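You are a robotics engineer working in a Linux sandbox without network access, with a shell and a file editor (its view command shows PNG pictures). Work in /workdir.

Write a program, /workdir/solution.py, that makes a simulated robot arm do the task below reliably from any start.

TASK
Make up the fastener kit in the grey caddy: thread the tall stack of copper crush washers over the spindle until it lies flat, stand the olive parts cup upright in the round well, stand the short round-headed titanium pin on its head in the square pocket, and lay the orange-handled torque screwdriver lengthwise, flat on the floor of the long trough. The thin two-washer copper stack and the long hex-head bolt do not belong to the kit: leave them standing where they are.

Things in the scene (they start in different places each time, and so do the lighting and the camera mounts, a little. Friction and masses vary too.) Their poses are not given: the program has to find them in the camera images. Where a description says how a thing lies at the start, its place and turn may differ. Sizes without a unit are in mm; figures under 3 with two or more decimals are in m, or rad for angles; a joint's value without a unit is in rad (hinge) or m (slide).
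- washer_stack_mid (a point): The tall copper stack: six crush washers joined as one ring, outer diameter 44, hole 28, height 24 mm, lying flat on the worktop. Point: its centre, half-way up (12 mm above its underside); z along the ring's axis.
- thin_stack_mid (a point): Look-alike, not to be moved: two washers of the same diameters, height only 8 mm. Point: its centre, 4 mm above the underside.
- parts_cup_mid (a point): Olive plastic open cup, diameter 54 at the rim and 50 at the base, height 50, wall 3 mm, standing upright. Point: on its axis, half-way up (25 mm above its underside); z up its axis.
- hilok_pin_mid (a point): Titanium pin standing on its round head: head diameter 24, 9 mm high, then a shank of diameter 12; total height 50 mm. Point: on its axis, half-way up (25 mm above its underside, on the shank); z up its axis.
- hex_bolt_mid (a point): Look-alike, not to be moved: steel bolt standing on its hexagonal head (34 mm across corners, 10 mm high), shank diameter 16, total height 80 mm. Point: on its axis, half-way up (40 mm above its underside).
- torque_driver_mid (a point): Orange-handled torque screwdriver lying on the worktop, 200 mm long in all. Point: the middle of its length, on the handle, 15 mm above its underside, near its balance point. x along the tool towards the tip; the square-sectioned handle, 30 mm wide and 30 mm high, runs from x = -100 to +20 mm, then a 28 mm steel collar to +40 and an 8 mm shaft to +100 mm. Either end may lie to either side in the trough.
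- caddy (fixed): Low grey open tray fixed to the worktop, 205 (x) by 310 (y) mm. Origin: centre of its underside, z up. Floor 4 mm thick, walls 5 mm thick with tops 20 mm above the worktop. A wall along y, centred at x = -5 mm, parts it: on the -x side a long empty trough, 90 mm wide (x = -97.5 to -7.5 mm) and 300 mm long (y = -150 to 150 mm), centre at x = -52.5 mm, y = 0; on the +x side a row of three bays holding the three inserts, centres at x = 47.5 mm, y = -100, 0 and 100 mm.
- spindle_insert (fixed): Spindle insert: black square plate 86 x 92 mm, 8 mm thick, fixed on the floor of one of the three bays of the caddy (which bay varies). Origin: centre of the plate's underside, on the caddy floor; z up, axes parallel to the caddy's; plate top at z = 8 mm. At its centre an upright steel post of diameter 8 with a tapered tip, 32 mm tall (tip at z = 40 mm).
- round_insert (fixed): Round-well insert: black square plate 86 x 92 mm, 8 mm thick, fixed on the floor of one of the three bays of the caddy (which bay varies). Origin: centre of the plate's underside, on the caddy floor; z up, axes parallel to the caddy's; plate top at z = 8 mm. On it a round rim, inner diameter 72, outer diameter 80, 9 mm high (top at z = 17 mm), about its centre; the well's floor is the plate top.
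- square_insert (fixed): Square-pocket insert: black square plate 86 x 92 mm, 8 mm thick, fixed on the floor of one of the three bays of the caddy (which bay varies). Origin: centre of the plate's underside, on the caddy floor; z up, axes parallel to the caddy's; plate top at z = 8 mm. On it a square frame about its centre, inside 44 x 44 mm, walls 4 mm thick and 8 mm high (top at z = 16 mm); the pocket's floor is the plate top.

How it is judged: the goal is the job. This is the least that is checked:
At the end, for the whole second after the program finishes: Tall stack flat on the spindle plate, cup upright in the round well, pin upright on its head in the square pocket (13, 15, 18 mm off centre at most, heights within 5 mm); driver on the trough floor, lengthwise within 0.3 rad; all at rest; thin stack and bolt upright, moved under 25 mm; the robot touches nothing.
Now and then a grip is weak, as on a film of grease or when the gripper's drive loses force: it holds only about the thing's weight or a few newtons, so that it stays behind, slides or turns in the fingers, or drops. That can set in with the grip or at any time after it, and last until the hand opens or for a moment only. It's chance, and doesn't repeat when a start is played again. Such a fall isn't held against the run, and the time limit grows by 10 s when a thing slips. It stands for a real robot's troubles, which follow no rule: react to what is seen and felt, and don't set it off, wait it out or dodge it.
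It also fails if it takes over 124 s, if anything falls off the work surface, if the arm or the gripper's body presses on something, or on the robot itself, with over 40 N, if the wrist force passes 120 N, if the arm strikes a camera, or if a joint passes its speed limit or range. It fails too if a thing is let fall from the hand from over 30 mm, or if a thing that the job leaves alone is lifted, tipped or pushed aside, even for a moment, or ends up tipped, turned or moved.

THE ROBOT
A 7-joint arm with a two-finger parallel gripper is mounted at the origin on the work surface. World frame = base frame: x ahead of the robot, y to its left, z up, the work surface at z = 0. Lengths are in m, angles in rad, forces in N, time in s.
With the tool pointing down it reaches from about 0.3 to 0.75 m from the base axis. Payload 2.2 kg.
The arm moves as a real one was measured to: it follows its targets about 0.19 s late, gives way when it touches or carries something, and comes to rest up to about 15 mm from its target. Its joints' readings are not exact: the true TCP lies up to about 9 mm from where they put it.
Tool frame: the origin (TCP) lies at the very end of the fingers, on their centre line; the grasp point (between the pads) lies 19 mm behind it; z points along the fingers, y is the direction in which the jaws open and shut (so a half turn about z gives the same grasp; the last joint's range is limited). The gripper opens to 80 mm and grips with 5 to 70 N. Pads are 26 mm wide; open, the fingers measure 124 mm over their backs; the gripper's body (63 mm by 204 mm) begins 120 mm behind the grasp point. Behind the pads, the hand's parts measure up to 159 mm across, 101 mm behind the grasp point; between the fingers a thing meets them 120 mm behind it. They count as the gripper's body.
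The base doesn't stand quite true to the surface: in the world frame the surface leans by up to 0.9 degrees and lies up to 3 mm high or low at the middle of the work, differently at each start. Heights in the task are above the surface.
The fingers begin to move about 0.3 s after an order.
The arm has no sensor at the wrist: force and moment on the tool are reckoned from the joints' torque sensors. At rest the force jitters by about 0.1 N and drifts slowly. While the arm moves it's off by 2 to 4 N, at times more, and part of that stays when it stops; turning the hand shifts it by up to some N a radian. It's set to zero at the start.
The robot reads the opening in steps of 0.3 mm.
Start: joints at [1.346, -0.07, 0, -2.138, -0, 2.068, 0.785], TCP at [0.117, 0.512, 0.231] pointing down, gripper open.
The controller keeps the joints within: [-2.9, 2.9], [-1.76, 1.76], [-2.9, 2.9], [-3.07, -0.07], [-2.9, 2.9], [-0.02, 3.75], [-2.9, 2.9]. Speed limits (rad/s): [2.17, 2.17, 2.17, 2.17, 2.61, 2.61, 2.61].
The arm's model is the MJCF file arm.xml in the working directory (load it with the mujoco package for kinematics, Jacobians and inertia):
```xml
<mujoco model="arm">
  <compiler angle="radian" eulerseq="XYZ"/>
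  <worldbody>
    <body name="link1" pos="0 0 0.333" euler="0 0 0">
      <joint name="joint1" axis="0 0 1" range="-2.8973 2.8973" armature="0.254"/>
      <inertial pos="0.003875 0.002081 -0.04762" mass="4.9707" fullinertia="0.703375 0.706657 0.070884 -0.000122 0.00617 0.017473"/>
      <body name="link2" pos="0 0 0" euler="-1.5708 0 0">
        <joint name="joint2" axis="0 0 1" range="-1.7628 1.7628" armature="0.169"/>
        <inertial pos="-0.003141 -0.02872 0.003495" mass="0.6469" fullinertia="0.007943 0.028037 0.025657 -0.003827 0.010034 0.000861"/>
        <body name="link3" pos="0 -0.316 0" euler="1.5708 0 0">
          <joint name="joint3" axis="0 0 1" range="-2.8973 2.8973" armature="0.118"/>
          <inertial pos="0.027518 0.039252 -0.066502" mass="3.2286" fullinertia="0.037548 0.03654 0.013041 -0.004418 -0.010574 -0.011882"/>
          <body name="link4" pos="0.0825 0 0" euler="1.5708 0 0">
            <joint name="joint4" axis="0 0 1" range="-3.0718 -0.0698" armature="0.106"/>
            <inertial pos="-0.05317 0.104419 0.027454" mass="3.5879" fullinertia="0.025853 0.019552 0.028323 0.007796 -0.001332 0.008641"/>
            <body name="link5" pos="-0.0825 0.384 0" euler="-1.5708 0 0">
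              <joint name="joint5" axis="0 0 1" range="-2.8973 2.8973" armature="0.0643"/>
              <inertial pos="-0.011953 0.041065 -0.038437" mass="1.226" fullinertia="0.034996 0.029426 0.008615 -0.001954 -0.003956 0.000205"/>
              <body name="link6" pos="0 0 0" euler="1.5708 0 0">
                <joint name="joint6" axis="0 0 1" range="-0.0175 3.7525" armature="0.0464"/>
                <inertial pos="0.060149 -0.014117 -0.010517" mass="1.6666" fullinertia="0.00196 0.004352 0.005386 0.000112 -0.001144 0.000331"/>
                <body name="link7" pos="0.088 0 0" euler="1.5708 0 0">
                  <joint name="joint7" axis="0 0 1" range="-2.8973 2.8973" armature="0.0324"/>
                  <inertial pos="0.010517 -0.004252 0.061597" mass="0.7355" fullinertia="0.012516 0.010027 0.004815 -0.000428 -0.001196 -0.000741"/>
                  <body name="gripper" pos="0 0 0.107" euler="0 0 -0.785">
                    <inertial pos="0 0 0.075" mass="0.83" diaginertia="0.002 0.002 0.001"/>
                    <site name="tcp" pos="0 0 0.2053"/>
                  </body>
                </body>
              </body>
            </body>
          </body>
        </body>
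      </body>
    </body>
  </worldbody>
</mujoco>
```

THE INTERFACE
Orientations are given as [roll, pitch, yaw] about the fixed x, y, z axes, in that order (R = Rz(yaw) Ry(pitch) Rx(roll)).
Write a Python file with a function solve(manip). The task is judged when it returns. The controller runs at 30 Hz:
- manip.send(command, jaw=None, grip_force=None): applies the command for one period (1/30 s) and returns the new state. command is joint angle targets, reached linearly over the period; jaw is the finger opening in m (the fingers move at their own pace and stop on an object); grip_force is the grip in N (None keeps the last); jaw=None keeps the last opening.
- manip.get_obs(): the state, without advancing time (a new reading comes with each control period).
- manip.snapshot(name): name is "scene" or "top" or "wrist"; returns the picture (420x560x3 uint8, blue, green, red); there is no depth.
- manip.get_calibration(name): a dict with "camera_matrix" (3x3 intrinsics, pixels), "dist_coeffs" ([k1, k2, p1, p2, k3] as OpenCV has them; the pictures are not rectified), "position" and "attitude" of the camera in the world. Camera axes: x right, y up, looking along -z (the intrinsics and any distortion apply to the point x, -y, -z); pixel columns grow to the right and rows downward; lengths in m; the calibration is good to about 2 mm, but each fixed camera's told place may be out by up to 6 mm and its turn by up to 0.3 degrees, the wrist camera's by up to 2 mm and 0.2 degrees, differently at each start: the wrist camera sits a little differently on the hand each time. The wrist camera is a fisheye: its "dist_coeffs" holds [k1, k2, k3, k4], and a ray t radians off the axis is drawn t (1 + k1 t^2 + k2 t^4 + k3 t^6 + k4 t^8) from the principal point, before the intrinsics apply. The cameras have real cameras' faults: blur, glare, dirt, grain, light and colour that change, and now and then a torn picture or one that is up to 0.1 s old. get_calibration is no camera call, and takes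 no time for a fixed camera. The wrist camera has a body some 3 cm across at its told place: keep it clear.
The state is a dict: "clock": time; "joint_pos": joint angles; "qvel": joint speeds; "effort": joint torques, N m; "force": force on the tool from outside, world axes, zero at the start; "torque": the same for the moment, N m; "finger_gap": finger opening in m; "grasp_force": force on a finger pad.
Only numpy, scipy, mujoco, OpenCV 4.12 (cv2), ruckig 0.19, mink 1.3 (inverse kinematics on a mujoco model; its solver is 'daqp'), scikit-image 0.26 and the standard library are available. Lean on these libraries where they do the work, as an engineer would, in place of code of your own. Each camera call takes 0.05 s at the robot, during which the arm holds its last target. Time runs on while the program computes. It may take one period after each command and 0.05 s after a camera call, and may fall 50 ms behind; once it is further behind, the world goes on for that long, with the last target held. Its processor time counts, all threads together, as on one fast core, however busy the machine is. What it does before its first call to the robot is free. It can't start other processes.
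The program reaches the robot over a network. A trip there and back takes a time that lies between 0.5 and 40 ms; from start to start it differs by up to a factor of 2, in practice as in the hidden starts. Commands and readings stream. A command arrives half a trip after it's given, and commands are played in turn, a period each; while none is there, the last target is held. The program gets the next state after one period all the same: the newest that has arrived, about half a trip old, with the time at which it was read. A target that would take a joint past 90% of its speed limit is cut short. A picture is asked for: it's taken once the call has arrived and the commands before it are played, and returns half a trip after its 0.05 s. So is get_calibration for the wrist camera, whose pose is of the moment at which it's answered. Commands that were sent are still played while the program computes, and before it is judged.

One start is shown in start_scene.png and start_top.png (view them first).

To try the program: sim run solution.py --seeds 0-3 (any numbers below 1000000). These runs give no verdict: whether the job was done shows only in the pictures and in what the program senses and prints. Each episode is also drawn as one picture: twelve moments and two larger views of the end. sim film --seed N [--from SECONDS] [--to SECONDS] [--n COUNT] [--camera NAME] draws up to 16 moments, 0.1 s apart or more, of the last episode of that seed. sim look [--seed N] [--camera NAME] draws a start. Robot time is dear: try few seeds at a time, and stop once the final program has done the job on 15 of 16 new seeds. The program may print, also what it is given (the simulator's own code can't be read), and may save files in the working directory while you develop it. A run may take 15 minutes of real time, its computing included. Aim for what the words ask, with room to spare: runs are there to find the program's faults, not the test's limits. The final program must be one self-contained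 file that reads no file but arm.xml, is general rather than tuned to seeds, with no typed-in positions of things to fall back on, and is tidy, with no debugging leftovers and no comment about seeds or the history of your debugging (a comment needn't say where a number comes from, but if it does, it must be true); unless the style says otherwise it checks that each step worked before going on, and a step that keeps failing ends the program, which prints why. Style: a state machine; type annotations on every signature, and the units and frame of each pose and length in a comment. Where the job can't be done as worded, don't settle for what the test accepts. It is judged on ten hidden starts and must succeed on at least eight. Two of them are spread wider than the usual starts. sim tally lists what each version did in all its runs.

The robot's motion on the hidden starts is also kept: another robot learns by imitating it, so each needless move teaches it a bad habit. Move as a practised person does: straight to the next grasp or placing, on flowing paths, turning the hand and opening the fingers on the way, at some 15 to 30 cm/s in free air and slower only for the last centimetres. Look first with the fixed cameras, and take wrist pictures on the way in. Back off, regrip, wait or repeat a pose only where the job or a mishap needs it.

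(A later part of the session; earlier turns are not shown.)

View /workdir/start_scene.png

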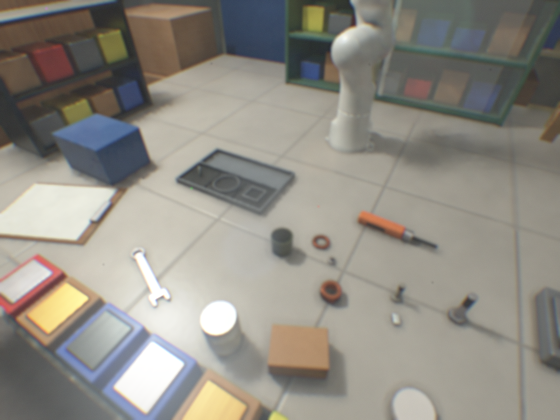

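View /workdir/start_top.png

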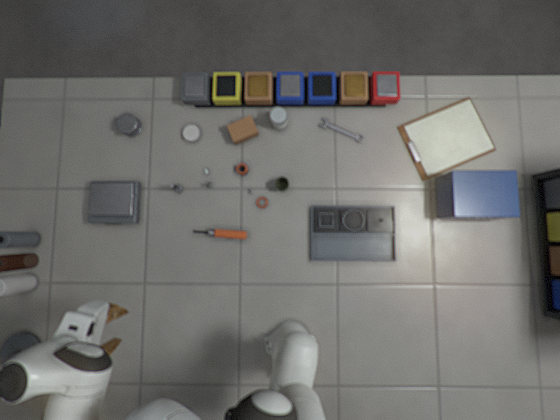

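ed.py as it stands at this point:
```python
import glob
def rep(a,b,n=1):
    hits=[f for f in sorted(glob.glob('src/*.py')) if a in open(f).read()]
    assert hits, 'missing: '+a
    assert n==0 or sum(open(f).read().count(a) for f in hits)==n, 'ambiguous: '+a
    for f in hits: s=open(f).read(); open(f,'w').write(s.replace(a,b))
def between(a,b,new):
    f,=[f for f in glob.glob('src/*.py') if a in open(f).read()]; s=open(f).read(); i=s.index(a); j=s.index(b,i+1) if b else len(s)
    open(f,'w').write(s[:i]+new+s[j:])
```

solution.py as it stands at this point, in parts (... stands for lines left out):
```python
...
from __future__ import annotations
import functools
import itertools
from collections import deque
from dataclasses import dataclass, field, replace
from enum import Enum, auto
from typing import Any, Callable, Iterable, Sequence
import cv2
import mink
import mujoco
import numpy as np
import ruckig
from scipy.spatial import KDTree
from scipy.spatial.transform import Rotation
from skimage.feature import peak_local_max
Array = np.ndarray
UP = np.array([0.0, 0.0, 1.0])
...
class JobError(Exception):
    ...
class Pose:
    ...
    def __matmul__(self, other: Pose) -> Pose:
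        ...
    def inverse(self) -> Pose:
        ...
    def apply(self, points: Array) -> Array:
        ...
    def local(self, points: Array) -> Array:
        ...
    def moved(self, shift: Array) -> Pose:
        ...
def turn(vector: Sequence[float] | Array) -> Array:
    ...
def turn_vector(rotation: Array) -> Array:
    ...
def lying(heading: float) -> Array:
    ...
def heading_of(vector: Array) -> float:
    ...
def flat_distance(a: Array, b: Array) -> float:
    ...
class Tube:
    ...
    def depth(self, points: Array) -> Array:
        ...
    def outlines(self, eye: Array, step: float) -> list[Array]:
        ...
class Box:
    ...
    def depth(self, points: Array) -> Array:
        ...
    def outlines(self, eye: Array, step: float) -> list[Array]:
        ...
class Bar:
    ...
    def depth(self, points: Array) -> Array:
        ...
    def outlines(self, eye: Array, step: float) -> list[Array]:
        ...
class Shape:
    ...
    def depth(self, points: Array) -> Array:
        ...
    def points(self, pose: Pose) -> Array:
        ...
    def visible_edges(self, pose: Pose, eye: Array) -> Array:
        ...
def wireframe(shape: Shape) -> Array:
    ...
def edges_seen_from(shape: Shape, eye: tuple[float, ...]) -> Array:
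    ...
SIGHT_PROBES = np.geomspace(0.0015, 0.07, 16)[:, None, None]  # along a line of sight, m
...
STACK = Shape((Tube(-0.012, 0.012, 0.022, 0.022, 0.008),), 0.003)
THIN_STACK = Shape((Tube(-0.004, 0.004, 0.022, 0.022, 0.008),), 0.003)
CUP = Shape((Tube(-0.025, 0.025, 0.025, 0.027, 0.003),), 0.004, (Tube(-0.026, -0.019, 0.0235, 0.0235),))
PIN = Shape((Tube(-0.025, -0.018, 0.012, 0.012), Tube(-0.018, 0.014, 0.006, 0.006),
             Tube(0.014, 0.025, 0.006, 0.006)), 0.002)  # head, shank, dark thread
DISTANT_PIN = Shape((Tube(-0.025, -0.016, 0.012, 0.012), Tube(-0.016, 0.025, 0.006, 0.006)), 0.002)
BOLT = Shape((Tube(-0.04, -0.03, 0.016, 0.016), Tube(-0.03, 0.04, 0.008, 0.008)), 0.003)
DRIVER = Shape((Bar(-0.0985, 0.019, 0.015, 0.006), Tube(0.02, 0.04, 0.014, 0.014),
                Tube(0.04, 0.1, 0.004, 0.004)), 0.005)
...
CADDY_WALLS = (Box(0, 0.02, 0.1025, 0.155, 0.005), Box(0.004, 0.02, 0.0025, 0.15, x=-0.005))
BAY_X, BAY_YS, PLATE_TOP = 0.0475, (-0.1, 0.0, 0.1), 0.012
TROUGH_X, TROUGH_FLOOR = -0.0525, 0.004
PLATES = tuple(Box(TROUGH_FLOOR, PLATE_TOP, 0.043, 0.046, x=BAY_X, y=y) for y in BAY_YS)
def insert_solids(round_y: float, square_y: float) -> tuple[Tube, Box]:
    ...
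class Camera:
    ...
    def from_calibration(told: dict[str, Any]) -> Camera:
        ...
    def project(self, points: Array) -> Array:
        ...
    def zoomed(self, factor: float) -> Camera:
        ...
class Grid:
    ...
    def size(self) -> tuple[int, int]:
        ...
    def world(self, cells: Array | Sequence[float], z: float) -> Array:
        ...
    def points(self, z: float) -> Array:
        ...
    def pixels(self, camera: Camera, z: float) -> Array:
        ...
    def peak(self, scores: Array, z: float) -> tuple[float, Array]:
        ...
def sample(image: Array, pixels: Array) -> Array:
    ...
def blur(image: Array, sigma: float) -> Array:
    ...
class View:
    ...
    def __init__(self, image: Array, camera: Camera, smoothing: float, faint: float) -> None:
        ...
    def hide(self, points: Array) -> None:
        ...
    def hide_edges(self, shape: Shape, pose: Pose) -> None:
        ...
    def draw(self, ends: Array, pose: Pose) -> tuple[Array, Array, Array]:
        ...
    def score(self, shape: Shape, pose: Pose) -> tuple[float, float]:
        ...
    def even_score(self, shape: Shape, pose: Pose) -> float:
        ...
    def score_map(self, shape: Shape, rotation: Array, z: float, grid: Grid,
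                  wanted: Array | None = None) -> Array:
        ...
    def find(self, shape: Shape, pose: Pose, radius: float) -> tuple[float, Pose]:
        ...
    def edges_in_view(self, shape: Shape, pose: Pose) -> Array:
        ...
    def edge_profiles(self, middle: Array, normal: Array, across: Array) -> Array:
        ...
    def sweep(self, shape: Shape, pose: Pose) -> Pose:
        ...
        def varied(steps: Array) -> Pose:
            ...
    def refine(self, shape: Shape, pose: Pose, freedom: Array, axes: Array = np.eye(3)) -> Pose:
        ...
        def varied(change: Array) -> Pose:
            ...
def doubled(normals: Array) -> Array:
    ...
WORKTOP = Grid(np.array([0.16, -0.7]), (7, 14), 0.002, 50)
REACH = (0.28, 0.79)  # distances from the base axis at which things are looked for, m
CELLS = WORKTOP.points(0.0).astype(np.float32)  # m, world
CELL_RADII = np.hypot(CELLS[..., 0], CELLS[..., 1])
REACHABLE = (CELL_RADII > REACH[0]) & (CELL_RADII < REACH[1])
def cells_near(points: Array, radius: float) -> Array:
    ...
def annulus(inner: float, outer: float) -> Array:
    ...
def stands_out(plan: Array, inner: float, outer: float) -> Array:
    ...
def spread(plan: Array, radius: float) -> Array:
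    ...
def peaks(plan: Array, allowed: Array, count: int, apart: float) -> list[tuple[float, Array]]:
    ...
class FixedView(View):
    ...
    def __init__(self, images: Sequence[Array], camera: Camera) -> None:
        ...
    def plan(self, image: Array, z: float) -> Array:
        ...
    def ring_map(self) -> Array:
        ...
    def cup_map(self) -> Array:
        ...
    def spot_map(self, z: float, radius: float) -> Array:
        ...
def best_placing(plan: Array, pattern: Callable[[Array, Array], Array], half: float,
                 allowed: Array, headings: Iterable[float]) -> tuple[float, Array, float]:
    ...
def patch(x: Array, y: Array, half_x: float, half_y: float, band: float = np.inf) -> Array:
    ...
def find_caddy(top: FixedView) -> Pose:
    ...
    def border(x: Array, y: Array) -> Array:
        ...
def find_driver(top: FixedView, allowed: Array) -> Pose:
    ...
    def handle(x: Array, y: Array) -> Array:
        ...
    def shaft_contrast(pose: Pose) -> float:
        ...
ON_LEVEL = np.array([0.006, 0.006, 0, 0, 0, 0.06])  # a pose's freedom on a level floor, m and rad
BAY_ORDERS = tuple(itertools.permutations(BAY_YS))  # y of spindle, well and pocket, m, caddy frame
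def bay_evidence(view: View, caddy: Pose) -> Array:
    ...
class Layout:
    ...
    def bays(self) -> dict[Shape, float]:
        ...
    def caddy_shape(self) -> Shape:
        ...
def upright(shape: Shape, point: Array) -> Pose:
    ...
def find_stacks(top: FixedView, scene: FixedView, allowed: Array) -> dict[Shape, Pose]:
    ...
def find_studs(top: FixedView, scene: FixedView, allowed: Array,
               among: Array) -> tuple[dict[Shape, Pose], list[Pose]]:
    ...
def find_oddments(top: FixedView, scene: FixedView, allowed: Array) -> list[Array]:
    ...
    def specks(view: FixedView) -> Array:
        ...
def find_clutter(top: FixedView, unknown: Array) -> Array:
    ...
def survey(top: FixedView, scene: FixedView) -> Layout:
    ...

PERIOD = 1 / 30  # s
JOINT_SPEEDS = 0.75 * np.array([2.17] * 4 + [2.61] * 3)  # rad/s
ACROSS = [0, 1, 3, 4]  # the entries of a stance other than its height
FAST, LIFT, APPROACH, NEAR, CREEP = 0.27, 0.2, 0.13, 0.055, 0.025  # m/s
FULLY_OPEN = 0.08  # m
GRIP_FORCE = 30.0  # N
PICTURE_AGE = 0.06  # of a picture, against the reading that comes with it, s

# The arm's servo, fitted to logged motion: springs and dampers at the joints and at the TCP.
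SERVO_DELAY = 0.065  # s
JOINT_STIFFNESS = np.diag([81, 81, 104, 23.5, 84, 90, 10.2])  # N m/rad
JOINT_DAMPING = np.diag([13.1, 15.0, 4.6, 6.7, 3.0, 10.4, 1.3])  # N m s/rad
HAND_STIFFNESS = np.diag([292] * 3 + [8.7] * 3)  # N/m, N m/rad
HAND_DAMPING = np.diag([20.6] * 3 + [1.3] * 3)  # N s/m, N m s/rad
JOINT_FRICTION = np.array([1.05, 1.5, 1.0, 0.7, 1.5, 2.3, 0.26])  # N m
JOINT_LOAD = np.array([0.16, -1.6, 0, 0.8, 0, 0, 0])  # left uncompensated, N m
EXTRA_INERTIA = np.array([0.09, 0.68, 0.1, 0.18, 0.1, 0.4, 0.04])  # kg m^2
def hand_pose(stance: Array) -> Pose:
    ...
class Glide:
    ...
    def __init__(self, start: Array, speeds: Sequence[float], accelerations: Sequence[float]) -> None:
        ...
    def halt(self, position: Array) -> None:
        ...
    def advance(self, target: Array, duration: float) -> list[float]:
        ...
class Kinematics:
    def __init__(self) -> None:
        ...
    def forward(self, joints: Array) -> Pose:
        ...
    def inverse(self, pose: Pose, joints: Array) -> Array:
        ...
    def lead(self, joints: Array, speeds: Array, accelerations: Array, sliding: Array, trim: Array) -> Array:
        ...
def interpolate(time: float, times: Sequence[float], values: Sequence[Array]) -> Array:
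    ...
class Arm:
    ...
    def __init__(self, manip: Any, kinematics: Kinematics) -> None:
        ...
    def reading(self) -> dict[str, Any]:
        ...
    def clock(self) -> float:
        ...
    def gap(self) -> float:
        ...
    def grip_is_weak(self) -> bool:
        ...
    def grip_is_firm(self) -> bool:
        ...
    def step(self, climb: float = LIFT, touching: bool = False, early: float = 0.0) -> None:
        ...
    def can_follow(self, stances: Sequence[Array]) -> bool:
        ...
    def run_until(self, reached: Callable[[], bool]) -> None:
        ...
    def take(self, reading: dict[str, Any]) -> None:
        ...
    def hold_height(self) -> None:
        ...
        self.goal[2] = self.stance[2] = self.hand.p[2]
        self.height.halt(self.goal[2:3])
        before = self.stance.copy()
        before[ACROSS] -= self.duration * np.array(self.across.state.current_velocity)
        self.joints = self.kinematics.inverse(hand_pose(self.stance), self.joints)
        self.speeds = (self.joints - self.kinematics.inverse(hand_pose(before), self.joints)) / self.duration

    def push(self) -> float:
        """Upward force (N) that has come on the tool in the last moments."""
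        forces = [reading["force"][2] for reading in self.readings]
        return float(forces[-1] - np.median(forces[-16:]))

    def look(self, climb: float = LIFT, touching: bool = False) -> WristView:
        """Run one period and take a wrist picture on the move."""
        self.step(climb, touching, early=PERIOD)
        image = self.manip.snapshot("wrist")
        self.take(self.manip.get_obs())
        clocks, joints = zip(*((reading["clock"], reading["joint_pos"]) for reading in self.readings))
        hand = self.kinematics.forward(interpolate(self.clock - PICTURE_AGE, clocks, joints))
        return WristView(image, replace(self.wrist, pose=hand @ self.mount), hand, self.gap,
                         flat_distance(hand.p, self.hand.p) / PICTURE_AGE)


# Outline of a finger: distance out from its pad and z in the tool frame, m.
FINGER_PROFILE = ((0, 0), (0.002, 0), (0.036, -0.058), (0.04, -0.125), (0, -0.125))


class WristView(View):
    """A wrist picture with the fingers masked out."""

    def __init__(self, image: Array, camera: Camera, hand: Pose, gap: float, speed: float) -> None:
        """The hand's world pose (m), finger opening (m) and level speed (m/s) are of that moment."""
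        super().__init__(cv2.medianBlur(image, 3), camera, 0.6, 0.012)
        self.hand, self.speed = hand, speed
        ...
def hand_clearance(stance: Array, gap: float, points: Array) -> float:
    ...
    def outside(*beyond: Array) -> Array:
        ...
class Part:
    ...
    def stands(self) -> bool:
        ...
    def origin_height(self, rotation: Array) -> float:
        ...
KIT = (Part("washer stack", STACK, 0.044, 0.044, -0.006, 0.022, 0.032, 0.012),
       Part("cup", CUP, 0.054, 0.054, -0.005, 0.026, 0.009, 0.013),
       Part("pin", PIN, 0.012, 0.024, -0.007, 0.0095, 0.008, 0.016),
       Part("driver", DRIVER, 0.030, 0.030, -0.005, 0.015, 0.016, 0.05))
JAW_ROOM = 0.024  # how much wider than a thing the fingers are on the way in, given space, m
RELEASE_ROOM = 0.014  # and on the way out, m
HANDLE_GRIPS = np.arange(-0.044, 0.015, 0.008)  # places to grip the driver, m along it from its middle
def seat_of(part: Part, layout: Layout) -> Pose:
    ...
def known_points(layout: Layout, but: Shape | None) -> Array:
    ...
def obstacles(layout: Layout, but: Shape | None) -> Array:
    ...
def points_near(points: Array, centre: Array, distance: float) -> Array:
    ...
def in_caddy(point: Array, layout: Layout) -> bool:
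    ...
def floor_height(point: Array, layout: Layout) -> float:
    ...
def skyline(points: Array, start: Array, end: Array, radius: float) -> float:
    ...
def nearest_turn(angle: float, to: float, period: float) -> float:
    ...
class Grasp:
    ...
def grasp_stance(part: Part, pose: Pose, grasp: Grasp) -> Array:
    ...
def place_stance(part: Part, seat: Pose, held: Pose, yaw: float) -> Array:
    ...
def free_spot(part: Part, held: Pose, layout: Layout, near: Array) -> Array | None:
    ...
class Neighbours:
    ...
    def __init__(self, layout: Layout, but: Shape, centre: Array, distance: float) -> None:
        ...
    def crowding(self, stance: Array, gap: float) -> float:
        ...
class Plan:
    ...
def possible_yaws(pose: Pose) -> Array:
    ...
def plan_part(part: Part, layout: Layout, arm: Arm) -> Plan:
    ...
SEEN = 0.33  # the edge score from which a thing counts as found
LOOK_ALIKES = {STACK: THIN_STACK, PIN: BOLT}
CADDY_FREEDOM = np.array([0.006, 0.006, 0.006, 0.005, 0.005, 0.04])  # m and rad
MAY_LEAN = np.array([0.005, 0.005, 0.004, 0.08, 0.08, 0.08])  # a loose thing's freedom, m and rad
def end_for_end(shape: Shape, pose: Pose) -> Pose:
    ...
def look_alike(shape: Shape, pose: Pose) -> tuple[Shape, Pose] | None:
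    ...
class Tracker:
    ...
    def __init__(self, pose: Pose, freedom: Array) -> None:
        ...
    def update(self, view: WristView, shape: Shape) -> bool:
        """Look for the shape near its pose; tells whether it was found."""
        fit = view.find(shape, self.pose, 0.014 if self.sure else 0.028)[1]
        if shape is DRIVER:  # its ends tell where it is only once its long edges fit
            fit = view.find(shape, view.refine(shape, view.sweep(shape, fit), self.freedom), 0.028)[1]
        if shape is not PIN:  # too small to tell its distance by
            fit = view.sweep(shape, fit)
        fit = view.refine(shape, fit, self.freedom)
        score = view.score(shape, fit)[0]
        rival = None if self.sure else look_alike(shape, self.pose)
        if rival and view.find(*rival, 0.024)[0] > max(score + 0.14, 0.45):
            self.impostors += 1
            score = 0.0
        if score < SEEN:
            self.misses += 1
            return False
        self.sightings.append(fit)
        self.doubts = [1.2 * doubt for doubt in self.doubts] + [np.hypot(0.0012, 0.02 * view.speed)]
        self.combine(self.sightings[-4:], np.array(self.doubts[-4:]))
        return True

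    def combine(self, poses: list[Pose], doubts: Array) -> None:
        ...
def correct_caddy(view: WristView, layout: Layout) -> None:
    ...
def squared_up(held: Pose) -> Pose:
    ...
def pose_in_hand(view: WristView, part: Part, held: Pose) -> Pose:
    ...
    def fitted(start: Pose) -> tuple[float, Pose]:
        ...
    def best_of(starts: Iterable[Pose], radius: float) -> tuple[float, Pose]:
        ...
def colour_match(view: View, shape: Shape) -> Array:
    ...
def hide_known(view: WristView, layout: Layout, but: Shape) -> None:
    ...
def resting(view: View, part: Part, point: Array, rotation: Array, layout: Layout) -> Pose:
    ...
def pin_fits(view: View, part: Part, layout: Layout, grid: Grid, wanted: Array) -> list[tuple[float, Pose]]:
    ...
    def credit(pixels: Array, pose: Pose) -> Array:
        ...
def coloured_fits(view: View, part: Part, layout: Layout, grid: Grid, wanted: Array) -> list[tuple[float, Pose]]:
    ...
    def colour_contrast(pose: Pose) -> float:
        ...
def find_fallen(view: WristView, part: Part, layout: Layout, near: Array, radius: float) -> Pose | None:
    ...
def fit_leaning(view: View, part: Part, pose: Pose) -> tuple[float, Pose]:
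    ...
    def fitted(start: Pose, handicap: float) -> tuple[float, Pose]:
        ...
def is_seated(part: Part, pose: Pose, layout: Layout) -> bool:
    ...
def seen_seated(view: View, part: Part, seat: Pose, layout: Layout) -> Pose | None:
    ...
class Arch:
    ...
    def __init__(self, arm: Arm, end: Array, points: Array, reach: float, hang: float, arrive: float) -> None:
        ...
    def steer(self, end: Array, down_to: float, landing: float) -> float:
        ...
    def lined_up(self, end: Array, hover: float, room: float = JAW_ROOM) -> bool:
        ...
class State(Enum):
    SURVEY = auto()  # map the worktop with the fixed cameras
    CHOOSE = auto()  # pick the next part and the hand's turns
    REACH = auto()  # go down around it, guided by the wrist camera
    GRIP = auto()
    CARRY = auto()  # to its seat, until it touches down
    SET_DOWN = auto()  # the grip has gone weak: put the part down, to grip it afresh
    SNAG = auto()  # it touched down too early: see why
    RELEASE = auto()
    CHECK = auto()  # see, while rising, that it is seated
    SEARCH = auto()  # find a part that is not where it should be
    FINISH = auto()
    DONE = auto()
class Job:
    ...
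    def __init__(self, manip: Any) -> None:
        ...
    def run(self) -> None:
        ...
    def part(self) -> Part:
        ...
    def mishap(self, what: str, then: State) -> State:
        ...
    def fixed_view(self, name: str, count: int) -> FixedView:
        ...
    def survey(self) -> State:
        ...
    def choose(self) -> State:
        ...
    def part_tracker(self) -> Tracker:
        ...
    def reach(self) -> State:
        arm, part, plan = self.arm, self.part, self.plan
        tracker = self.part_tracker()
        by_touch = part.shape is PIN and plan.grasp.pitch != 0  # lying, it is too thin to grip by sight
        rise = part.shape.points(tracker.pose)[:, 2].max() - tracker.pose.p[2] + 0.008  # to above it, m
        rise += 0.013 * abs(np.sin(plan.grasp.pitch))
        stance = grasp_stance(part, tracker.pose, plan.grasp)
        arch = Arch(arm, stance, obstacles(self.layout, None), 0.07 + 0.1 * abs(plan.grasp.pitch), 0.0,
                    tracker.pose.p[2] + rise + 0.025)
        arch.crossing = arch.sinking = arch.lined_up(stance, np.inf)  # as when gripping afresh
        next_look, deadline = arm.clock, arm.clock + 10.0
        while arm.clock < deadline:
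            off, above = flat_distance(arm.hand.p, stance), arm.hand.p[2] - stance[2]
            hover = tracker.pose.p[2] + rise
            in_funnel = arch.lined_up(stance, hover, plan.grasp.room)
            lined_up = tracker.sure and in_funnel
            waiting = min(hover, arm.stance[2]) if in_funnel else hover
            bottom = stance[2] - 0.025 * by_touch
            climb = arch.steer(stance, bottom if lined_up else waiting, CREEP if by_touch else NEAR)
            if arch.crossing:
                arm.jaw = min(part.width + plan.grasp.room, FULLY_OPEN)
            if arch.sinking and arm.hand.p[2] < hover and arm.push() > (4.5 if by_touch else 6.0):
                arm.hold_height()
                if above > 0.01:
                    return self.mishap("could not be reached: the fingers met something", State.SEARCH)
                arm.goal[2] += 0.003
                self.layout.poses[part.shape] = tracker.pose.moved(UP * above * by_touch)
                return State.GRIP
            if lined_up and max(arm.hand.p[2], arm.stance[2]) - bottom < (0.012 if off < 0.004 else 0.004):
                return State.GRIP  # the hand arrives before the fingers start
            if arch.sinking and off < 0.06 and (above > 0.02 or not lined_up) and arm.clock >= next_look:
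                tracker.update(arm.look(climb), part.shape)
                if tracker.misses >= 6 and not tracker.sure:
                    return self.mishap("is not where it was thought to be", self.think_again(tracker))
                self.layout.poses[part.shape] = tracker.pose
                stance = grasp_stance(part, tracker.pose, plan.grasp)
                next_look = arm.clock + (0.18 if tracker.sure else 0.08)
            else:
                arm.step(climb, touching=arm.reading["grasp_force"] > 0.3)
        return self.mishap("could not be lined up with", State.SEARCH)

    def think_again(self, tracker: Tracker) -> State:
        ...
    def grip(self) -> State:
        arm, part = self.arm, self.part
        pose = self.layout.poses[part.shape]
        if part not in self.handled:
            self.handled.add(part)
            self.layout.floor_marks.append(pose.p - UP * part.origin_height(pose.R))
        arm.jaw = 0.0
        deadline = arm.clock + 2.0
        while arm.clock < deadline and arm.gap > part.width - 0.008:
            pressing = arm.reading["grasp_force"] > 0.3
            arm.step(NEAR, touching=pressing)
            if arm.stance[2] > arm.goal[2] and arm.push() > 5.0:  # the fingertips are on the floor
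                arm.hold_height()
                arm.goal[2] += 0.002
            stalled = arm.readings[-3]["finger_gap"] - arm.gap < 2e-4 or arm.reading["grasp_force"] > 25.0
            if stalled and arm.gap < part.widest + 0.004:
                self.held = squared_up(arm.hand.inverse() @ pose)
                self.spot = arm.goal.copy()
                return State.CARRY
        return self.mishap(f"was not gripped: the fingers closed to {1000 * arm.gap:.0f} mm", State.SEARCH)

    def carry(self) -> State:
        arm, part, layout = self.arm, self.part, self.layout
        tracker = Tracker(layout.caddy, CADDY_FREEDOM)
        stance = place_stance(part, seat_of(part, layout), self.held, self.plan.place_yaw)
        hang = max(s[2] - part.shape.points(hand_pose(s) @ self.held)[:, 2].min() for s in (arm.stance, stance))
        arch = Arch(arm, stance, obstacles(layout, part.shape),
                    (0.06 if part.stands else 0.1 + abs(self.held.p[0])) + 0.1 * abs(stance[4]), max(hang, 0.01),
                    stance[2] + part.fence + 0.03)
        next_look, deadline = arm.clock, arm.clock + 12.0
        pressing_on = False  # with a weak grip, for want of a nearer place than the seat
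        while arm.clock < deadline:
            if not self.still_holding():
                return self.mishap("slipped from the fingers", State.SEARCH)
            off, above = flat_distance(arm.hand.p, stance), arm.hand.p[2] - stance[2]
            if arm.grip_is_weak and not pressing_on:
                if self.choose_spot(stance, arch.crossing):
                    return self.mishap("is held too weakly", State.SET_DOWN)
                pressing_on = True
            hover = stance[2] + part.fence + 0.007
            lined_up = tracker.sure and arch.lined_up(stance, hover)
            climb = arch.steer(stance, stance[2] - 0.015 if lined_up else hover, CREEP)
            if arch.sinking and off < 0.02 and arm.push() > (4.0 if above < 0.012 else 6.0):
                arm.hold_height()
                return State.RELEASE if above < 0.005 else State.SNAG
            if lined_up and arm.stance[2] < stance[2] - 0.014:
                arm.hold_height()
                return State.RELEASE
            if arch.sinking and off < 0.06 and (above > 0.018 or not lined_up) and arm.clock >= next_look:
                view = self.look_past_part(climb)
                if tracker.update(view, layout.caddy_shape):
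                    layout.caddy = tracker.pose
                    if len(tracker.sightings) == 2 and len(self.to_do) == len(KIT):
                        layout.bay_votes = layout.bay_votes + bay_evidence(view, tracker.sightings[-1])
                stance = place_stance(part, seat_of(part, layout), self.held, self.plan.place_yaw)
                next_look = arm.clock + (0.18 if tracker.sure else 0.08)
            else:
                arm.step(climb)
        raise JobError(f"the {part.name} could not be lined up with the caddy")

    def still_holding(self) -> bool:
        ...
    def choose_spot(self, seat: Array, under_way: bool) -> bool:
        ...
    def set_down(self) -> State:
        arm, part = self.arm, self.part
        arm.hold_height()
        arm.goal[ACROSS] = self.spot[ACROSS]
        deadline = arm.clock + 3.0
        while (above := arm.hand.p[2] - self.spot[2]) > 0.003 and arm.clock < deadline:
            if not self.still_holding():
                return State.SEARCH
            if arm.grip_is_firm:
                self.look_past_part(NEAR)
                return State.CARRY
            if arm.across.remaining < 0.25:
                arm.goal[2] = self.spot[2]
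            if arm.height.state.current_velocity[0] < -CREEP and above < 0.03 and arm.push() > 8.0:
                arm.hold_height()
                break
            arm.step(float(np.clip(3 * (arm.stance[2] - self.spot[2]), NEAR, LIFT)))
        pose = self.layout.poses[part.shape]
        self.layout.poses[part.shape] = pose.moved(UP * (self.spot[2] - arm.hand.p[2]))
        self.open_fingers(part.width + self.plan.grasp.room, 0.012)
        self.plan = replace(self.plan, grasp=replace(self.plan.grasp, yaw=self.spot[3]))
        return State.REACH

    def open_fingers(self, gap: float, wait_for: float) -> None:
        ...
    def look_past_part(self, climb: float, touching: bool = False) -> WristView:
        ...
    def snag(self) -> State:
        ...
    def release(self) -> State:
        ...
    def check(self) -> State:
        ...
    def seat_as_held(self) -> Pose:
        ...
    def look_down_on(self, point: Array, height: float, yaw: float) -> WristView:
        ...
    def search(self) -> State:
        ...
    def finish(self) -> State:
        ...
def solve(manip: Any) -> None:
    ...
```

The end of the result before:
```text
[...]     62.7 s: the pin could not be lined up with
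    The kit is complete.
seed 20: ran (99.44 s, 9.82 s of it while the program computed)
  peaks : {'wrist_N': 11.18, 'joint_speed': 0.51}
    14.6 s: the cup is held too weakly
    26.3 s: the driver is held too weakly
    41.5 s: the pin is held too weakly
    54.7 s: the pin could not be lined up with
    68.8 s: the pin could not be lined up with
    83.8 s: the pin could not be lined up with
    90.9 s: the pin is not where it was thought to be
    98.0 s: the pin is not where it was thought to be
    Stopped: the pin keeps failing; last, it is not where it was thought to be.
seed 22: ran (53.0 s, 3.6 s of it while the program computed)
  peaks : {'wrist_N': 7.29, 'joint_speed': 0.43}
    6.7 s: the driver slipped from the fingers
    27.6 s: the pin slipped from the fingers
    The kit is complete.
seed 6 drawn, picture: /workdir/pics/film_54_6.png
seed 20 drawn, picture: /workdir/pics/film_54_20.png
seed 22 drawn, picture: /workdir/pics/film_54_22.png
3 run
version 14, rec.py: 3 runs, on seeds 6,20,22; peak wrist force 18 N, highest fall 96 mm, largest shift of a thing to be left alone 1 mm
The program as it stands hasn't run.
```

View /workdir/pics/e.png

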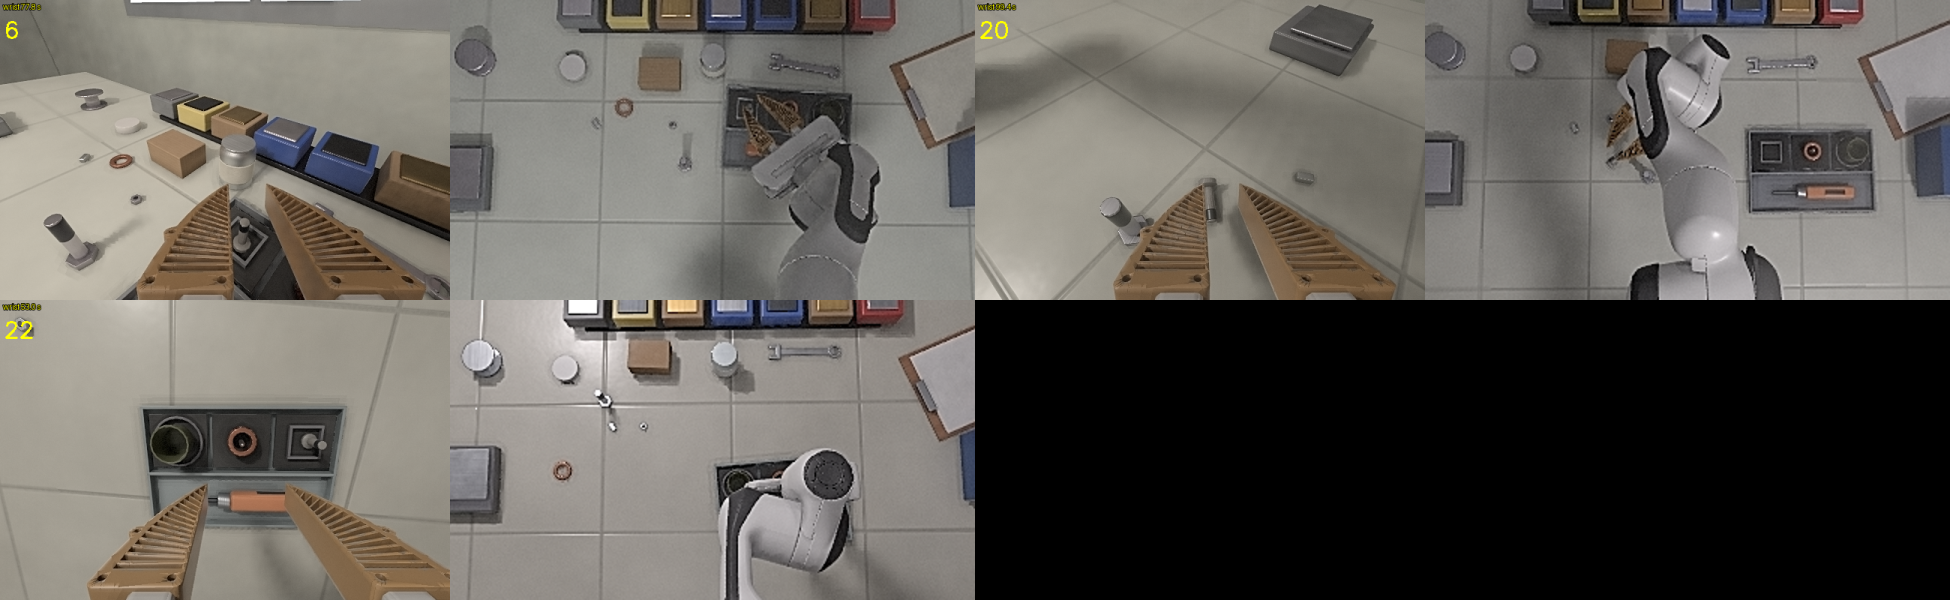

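```bash
cd /workdir && python show.py 20 44 56 | cut -c1-120 | head -12; python show.py 20 84 99 | cut -c1-120 | grep reach; python show.py 6 38 70 | cut -c1-120 | grep -v search | head
```

View /workdir/pics/p.png

```text
44.6:choose 44.7:reach 54.7:search
46.26 reach pin [543.4 192.9  11.3] sc 0.34 1.00 tool [-41.5   2.1 107.2] [-93.5  10.7 -33.7]
46.46 reach pin [552.7 200.8  11.5] sc 0.27 1.00 tool [-63.8   8.2  90.9] [-90.7   0.5 -42.1]
46.66 reach pin [543.9 194.5  11.4] sc 0.43 0.84 tool [-64.4  -3.8  69.8] [-89.6  -3.1 -44.3]
46.96 reach pin [542.2 197.4   9.9] sc 0.38 1.00 tool [-39.2   2.9  43.2] [-91.9  -1.8 -39.4]
47.26 reach pin [536.6 197.    6.3] sc 0.23 1.00 tool [-12.8  -4.9  23. ] [-93.4   0.7 -35.7]
88.0:choose 88.1:reach 90.9:search 95.2:choose 95.3:reach
89.67 reach pin [545.6 191.2  12.7] sc 0.35 0.92 tool [-57.2  -2.7  93.8] [-80.7  -0.7 -59.1]
89.87 reach pin [557.5 195.   12.8] sc 0.18 1.00 tool [-72.9   6.2  80.2] [-74.9  -2.5 -66.2]
90.07 reach pin [544.  193.1  11.5] sc 0.32 0.91 tool [-65.4  -2.7  68.9] [-71.1  -4.2 -70.2]
90.27 reach pin [543.5 194.1  12.3] sc 0.30 1.00 tool [-45.9  -0.5  50.4] [-73.8  -2.9 -67.5]
90.47 reach pin [544.8 193.9  13.7] sc 0.29 1.00 tool [-25.9   1.3  29.5] [-77.   -2.1 -63.8]
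90.67 reach pin [544.7 194.2  12.2] sc 0.25 1.00 tool [-18.4  -0.8  23.7] [-70.1  -5.9 -71.1]
90.87 reach pin [544.6 193.9  11.4] sc 0.24 1.00 tool [-19.2  -2.1  24.9] [-72.5  -1.3 -68.9]
96.83 reach pin [546.  191.3  12.4] sc 0.40 0.90 tool [-57.6  -3.1  93.8] [-81.7  -2.7 -57.6]
97.03 reach pin [557.6 194.7  12.4] sc 0.18 1.00 tool [-73.6   5.5  80. ] [-75.3  -3.2 -65.7]
97.23 reach pin [544.  192.8  12.5] sc 0.33 0.86 tool [-64.2  -3.7  69. ] [-69.4  -1.3 -71.9]
97.43 reach pin [544.4 191.3  14.4] sc 0.32 1.00 tool [-46.3  -0.8  45.9] [-75.9  -3.2 -65.1]
97.63 reach pin [544.9 193.1  12.4] sc 0.29 1.00 tool [-28.1   1.1  29.9] [-73.2  -2.7 -68.1]
97.83 reach pin [544.4 193.7  12.5] sc 0.24 1.00 tool [-18.8  -2.1  23.9] [-71.4  -2.3 -69.9]
98.03 reach pin [544.6 193.7  12.2] sc 0.25 0.99 tool [-19.1  -2.7  24.5] [-73.1  -0.5 -68.3]
40.41 reach pin [570.4 367.6  14.5] sc 0.35 1.00 tool [ 40.5   8.6 103.1] [ 93.6 -27.  -22.7]
40.61 reach pin [570.9 368.   15.1] sc 0.39 1.00 tool [ 32.9   9.6 102.2] [ 95.2 -12.8 -27.7]
40.90 reach pin [570.4 368.5  16.1] sc 0.36 1.00 tool [22.7  1.6 71.9] [ 95.3  -2.6 -30.1]
41.20 reach pin [568.9 370.7  17.7] sc 0.35 1.00 tool [13.1 -1.6 34.4] [ 95.8  -1.7 -28.6]
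53.73 reach pin [572.4 365.3  12.4] sc 0.35 1.00 tool [ 44.1   4.  100.6] [ 97.8   1.4 -20.7]
53.93 reach pin [573.8 363.3  10.5] sc 0.36 1.00 tool [48.6  3.3 98.8] [ 94.2   1.5 -33.4]
54.23 reach pin [573.5 362.6  11. ] sc 0.35 1.00 tool [43.  -1.2 71.5] [ 92.   -1.1 -39.2]
54.52 reach pin [572.5 362.5  11.7] sc 0.33 0.98 tool [21.1 -1.5 36.4] [ 91.9  -0.4 -39.4]
66.52 reach pin [572.3 365.6  12.7] sc 0.36 1.00 tool [46.4  3.5 99.3] [ 97.9   1.2 -20.6]
66.72 reach pin [573.8 363.5  10.5] sc 0.37 1.00 tool [49.9  3.2 98.1] [ 93.8   1.8 -34.5]
```

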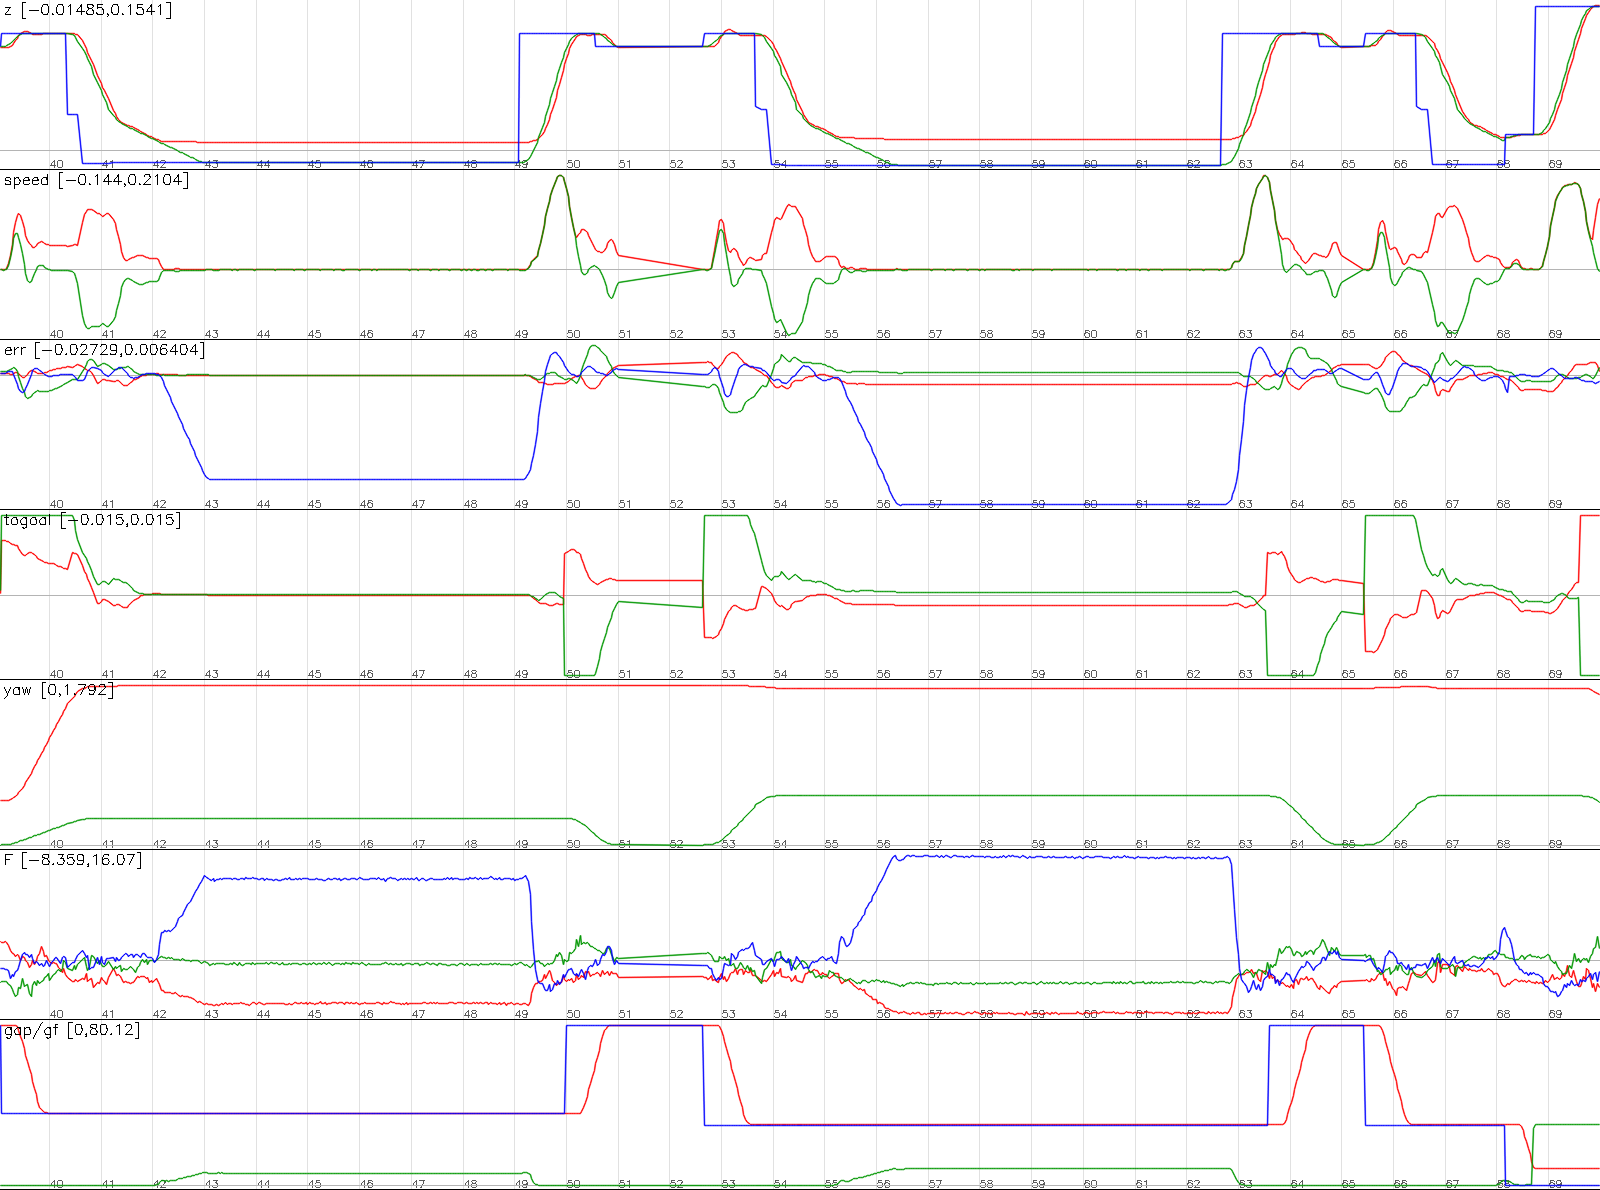

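```bash
cd /workdir && python - <<'E'
from ed import *
between('    def push(self)','    def look(self','''    def touches_down(self, force: float) -> bool:
        """Whether an upward force (N) has just come on the tool, or a gentler one holds it back."""
        forces = [reading["force"][2] for reading in self.readings]
        if forces[-1] - np.median(forces[-16:]) > force:
            return True
        return (self.hand.p[2] - self.stance[2] > 0.007 and forces[-1] - np.median(forces) > 2.5
                and abs(self.kinematics.forward(self.readings[-4]["joint_pos"]).p[2] - self.hand.p[2]) < 7e-4)

''')
rep('arm.push() > (4.5 if by_touch else 6.0)','arm.touches_down(4.0 if by_touch else 6.0)')
rep('arm.push() > 5.0','arm.touches_down(5.0)'); rep('arm.push() > (4.0 if above < 0.012 else 6.0)','arm.touches_down(4.0 if above < 0.012 else 6.0)'); rep('arm.push() > 8.0','arm.touches_down(8.0)')
rep('''        if score < SEEN:
            self.misses''','''        if score < SEEN - 0.05 * (shape is PIN and fit.R[2, 2] < 0.7):  # lying, it merges with its shadow
            self.misses''')
rep('''# Outline of a finger: distance out from its pad and z in the tool frame, m.
FINGER_PROFILE = ((0, 0), (0.002, 0), (0.036, -0.058), (0.04, -0.125), (0, -0.125))


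''','')
rep('''comes with it, s
''','''comes with it, s
# Outline of a finger: distance out from its pad and z in the tool frame, m.
FINGER_PROFILE = ((0, 0), (0.002, 0), (0.036, -0.058), (0.04, -0.125), (0, -0.125))
''')
E
cat src/*.py > solution.py; grep -n "push" solution.py; awk 'length>115{print FILENAME":"FNR": "length}' src/*.py; sed -n '/^class Arch/,/def grip/p' solution.py; python - <<'E'
import ast,re
s=open('solution.py').read(); t=ast.parse(s)
for n in ast.walk(t):
    if isinstance(n,ast.FunctionDef):
        A=n.args.args+n.args.kwonlyargs+([n.args.vararg] if n.args.vararg else [])
        if n.returns is None or any(a.annotation is None and a.arg!='self' for a in A): print('unannotated',n.name)
names=[n.name for n in ast.walk(t) if isinstance(n,(ast.FunctionDef,ast.ClassDef))]+[n.id for n in ast.walk(t) if isinstance(n,ast.Name) and n.id.isupper()]+[a.asname or a.name for n in ast.walk(t) if isinstance(n,(ast.Import,ast.ImportFrom)) for a in n.names]
print('unused',{n for n in names if len(re.findall(r'\b'+n+r'\b',s))<2})
E
```

```text
class Arch:
    """Steers the hand up, across and down to a stance, over whatever stands in between."""

    def __init__(self, arm: Arm, end: Array, points: Array, reach: float, hang: float, arrive: float) -> None:
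        """Lengths in m: the hand and its load extend `reach` about the TCP and `hang` below it;
        `points` (world) are to be cleared; the TCP comes over the end at world height `arrive` or more."""
        self.arm = arm
        start = arm.stance
        self.leave = max(skyline(points, start, start, reach + 0.02) + hang + 0.004, start[2] + 0.012)
        self.enter = max(skyline(points, end, end, reach + 0.02) + hang + 0.004, arrive)
        self.top = max(skyline(points, start, end, reach + 0.04) + hang, self.enter) + 0.03
        self.crossing = self.sinking = self.entered = False

    def steer(self, end: Array, down_to: float, landing: float) -> float:
        """Set the arm's goal for the end stance, but for a height of `down_to` (m, world).

        Returns the speed (m/s) for changing height, which falls to `landing` at the end.
        """
        arm = self.arm
        height = arm.stance[2]
        if self.crossing:
            self.sinking |= arm.across.remaining < 0.3 + (min(height, self.top) - self.enter) / APPROACH
        self.crossing |= height >= min(self.leave, self.top - 0.02)
        if self.crossing and np.linalg.norm((arm.goal - end) * (1, 1, 0, 0.05, 0.05)) > 0.0012:
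            arm.goal[ACROSS] = end[ACROSS]
        arm.goal[2] = down_to if self.sinking else self.top
        if arm.goal[2] > height:
            return LIFT
        if not self.sinking:
            return float(np.clip((height - self.top) / max(arm.across.remaining - 0.5, 0.1), CREEP, APPROACH))
        return float(np.clip(landing + 2.5 * (height - end[2] - 0.016), landing, APPROACH))

    def lined_up(self, end: Array, hover: float, room: float = JAW_ROOM) -> bool:
        """Whether the hand is in a funnel that narrows onto the end stance at height `hover` (m, world).

        The funnel is tighter when the fingers have little room (m), and wider once it is passed.
        """
        arm = self.arm
        slack = max(arm.hand.p[2] - hover, 0.0)
        along, across, _ = (arm.hand.p - end[:3]) @ turn(UP * end[3])
        off = np.hypot(along, across * JAW_ROOM / room) - (0.011 if self.entered else 0.006)
        in_time = arm.across.remaining < 0.2 + slack / APPROACH
        turned = np.abs(arm.stance - end)[3:].max() < (0.1 if self.entered else 0.05) + 4 * slack
        inside = turned and off < 0.4 * slack * in_time
        self.entered = inside and arm.stance[2] < hover - 0.002
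        return inside


class State(Enum):
    SURVEY = auto()  # map the worktop with the fixed cameras
    CHOOSE = auto()  # pick the next part and the hand's turns
    REACH = auto()  # go down around it, guided by the wrist camera
    GRIP = auto()
    CARRY = auto()  # to its seat, until it touches down
    SET_DOWN = auto()  # the grip has gone weak: put the part down, to grip it afresh
    SNAG = auto()  # it touched down too early: see why
    RELEASE = auto()
    CHECK = auto()  # see, while rising, that it is seated
    SEARCH = auto()  # find a part that is not where it should be
    FINISH = auto()
    DONE = auto()


class Job:
    """The state machine. Each state's method does its step and returns the next state."""

    def __init__(self, manip: Any) -> None:
        self.manip = manip
        self.arm = Arm(manip, Kinematics())
        self.to_do = list(KIT)
        self.failures = dict.fromkeys(KIT, 0)
        self.handled: set[Part] = set()
        self.snagged: set[Part] = set()
        self.disturbed = False  # whether something has fallen near the caddy
        self.layout: Layout
        self.plan: Plan
        self.spot: Array  # the stance in which the part was picked up or is to be put by
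        self.held: Pose  # of the part in the tool frame, m

    def run(self) -> None:
        steps = {State.SURVEY: self.survey, State.CHOOSE: self.choose, State.REACH: self.reach,
                 State.GRIP: self.grip, State.CARRY: self.carry, State.SNAG: self.snag,
                 State.RELEASE: self.release, State.CHECK: self.check, State.SEARCH: self.search,
                 State.SET_DOWN: self.set_down, State.FINISH: self.finish}
        state = State.SURVEY
        while state is not State.DONE:
            state = steps[state]()

    @property
    def part(self) -> Part:
        return self.plan.part

    def mishap(self, what: str, then: State) -> State:
        """Note a failed step; one that keeps failing ends the job."""
        print(f"{self.arm.clock:.1f} s: the {self.part.name} {what}")
        self.failures[self.part] += 1
        if self.failures[self.part] > 5:
            raise JobError(f"the {self.part.name} keeps failing; last, it {what}")
        return then

    def fixed_view(self, name: str, count: int) -> FixedView:
        return FixedView([self.manip.snapshot(name) for _ in range(count)],
                         Camera.from_calibration(self.manip.get_calibration(name)))

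    def survey(self) -> State:
        self.layout = survey(self.fixed_view("top", 3), self.fixed_view("scene", 1))
        return State.CHOOSE

    def choose(self) -> State:
        if not self.to_do:
            return State.FINISH
        ranked = []
        for part in self.to_do:
            plan = plan_part(part, self.layout, self.arm)
            detour = flat_distance(self.layout.poses[part.shape].p, self.arm.hand.p) * (not self.handled)
            ranked.append((plan.cost + 2 * detour + 0.5 * (part.shape is PIN), plan))
            self.arm.step()
        self.plan = min(ranked, key=lambda entry: entry[0])[1]
        return State.REACH

    def part_tracker(self) -> Tracker:
        """A tracker for the part. One that has not been handled rests squarely on the worktop."""
        part, pose = self.part, self.layout.poses[self.part.shape]
        if part in self.handled:
            return Tracker(pose, MAY_LEAN / 2)
        z = floor_height(pose.p, self.layout) + part.origin_height(pose.R)
        freedom = np.array([0.006, 0.006, 0.002 if part.shape is PIN else 0.005, 0, 0, 0.04])  # m and rad
        return Tracker(pose.moved(UP * (z - pose.p[2])), freedom)

    def reach(self) -> State:
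        arm, part, plan = self.arm, self.part, self.plan
        tracker = self.part_tracker()
        by_touch = part.shape is PIN and plan.grasp.pitch != 0  # lying, it is too thin to grip by sight
        rise = part.shape.points(tracker.pose)[:, 2].max() - tracker.pose.p[2] + 0.008  # to above it, m
        rise += 0.013 * abs(np.sin(plan.grasp.pitch))
        stance = grasp_stance(part, tracker.pose, plan.grasp)
        arch = Arch(arm, stance, obstacles(self.layout, None), 0.07 + 0.1 * abs(plan.grasp.pitch), 0.0,
                    tracker.pose.p[2] + rise + 0.025)
        arch.crossing = arch.sinking = arch.lined_up(stance, np.inf)  # as when gripping afresh
        next_look, deadline = arm.clock, arm.clock + 10.0
        while arm.clock < deadline:
            off, above = flat_distance(arm.hand.p, stance), arm.hand.p[2] - stance[2]
            hover = tracker.pose.p[2] + rise
            in_funnel = arch.lined_up(stance, hover, plan.grasp.room)
            lined_up = tracker.sure and in_funnel
            waiting = min(hover, arm.stance[2]) if in_funnel else hover
            bottom = stance[2] - 0.025 * by_touch
            climb = arch.steer(stance, bottom if lined_up else waiting, CREEP if by_touch else NEAR)
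            if arch.crossing:
                arm.jaw = min(part.width + plan.grasp.room, FULLY_OPEN)
            if arch.sinking and arm.hand.p[2] < hover and arm.touches_down(4.0 if by_touch else 6.0):
                arm.hold_height()
                if above > 0.01:
                    return self.mishap("could not be reached: the fingers met something", State.SEARCH)
                arm.goal[2] += 0.003
                self.layout.poses[part.shape] = tracker.pose.moved(UP * above * by_touch)
                return State.GRIP
            if lined_up and max(arm.hand.p[2], arm.stance[2]) - bottom < (0.012 if off < 0.004 else 0.004):
                return State.GRIP  # the hand arrives before the fingers start
            if arch.sinking and off < 0.06 and (above > 0.02 or not lined_up) and arm.clock >= next_look:
                tracker.update(arm.look(climb), part.shape)
                if tracker.misses >= 6 and not tracker.sure:
                    return self.mishap("is not where it was thought to be", self.think_again(tracker))
                self.layout.poses[part.shape] = tracker.pose
                stance = grasp_stance(part, tracker.pose, plan.grasp)
                next_look = arm.clock + (0.18 if tracker.sure else 0.08)
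            else:
                arm.step(climb, touching=arm.reading["grasp_force"] > 0.3)
        return self.mishap("could not be lined up with", State.SEARCH)

    def think_again(self, tracker: Tracker) -> State:
        """The wrist camera does not bear the map out: take the next likeliest reading of it."""
        poses, shape = self.layout.poses, self.part.shape
        rival = look_alike(shape, poses[shape]) if tracker.impostors >= 3 else None
        if rival and rival[0] is shape:
            poses[shape] = rival[1]
        elif self.part in self.handled:
            return State.SEARCH
        elif rival:
            poses[shape], poses[rival[0]] = upright(shape, poses[rival[0]].p), rival[1]
        elif shape is PIN and self.layout.spare_pins:
            self.layout.spare_pins.append(poses[PIN])
            poses[PIN] = self.layout.spare_pins.pop(0)
        else:
            return State.SEARCH
        return State.CHOOSE

    def grip(self) -> State:
unused {'annotations', '__matmul__'}
```

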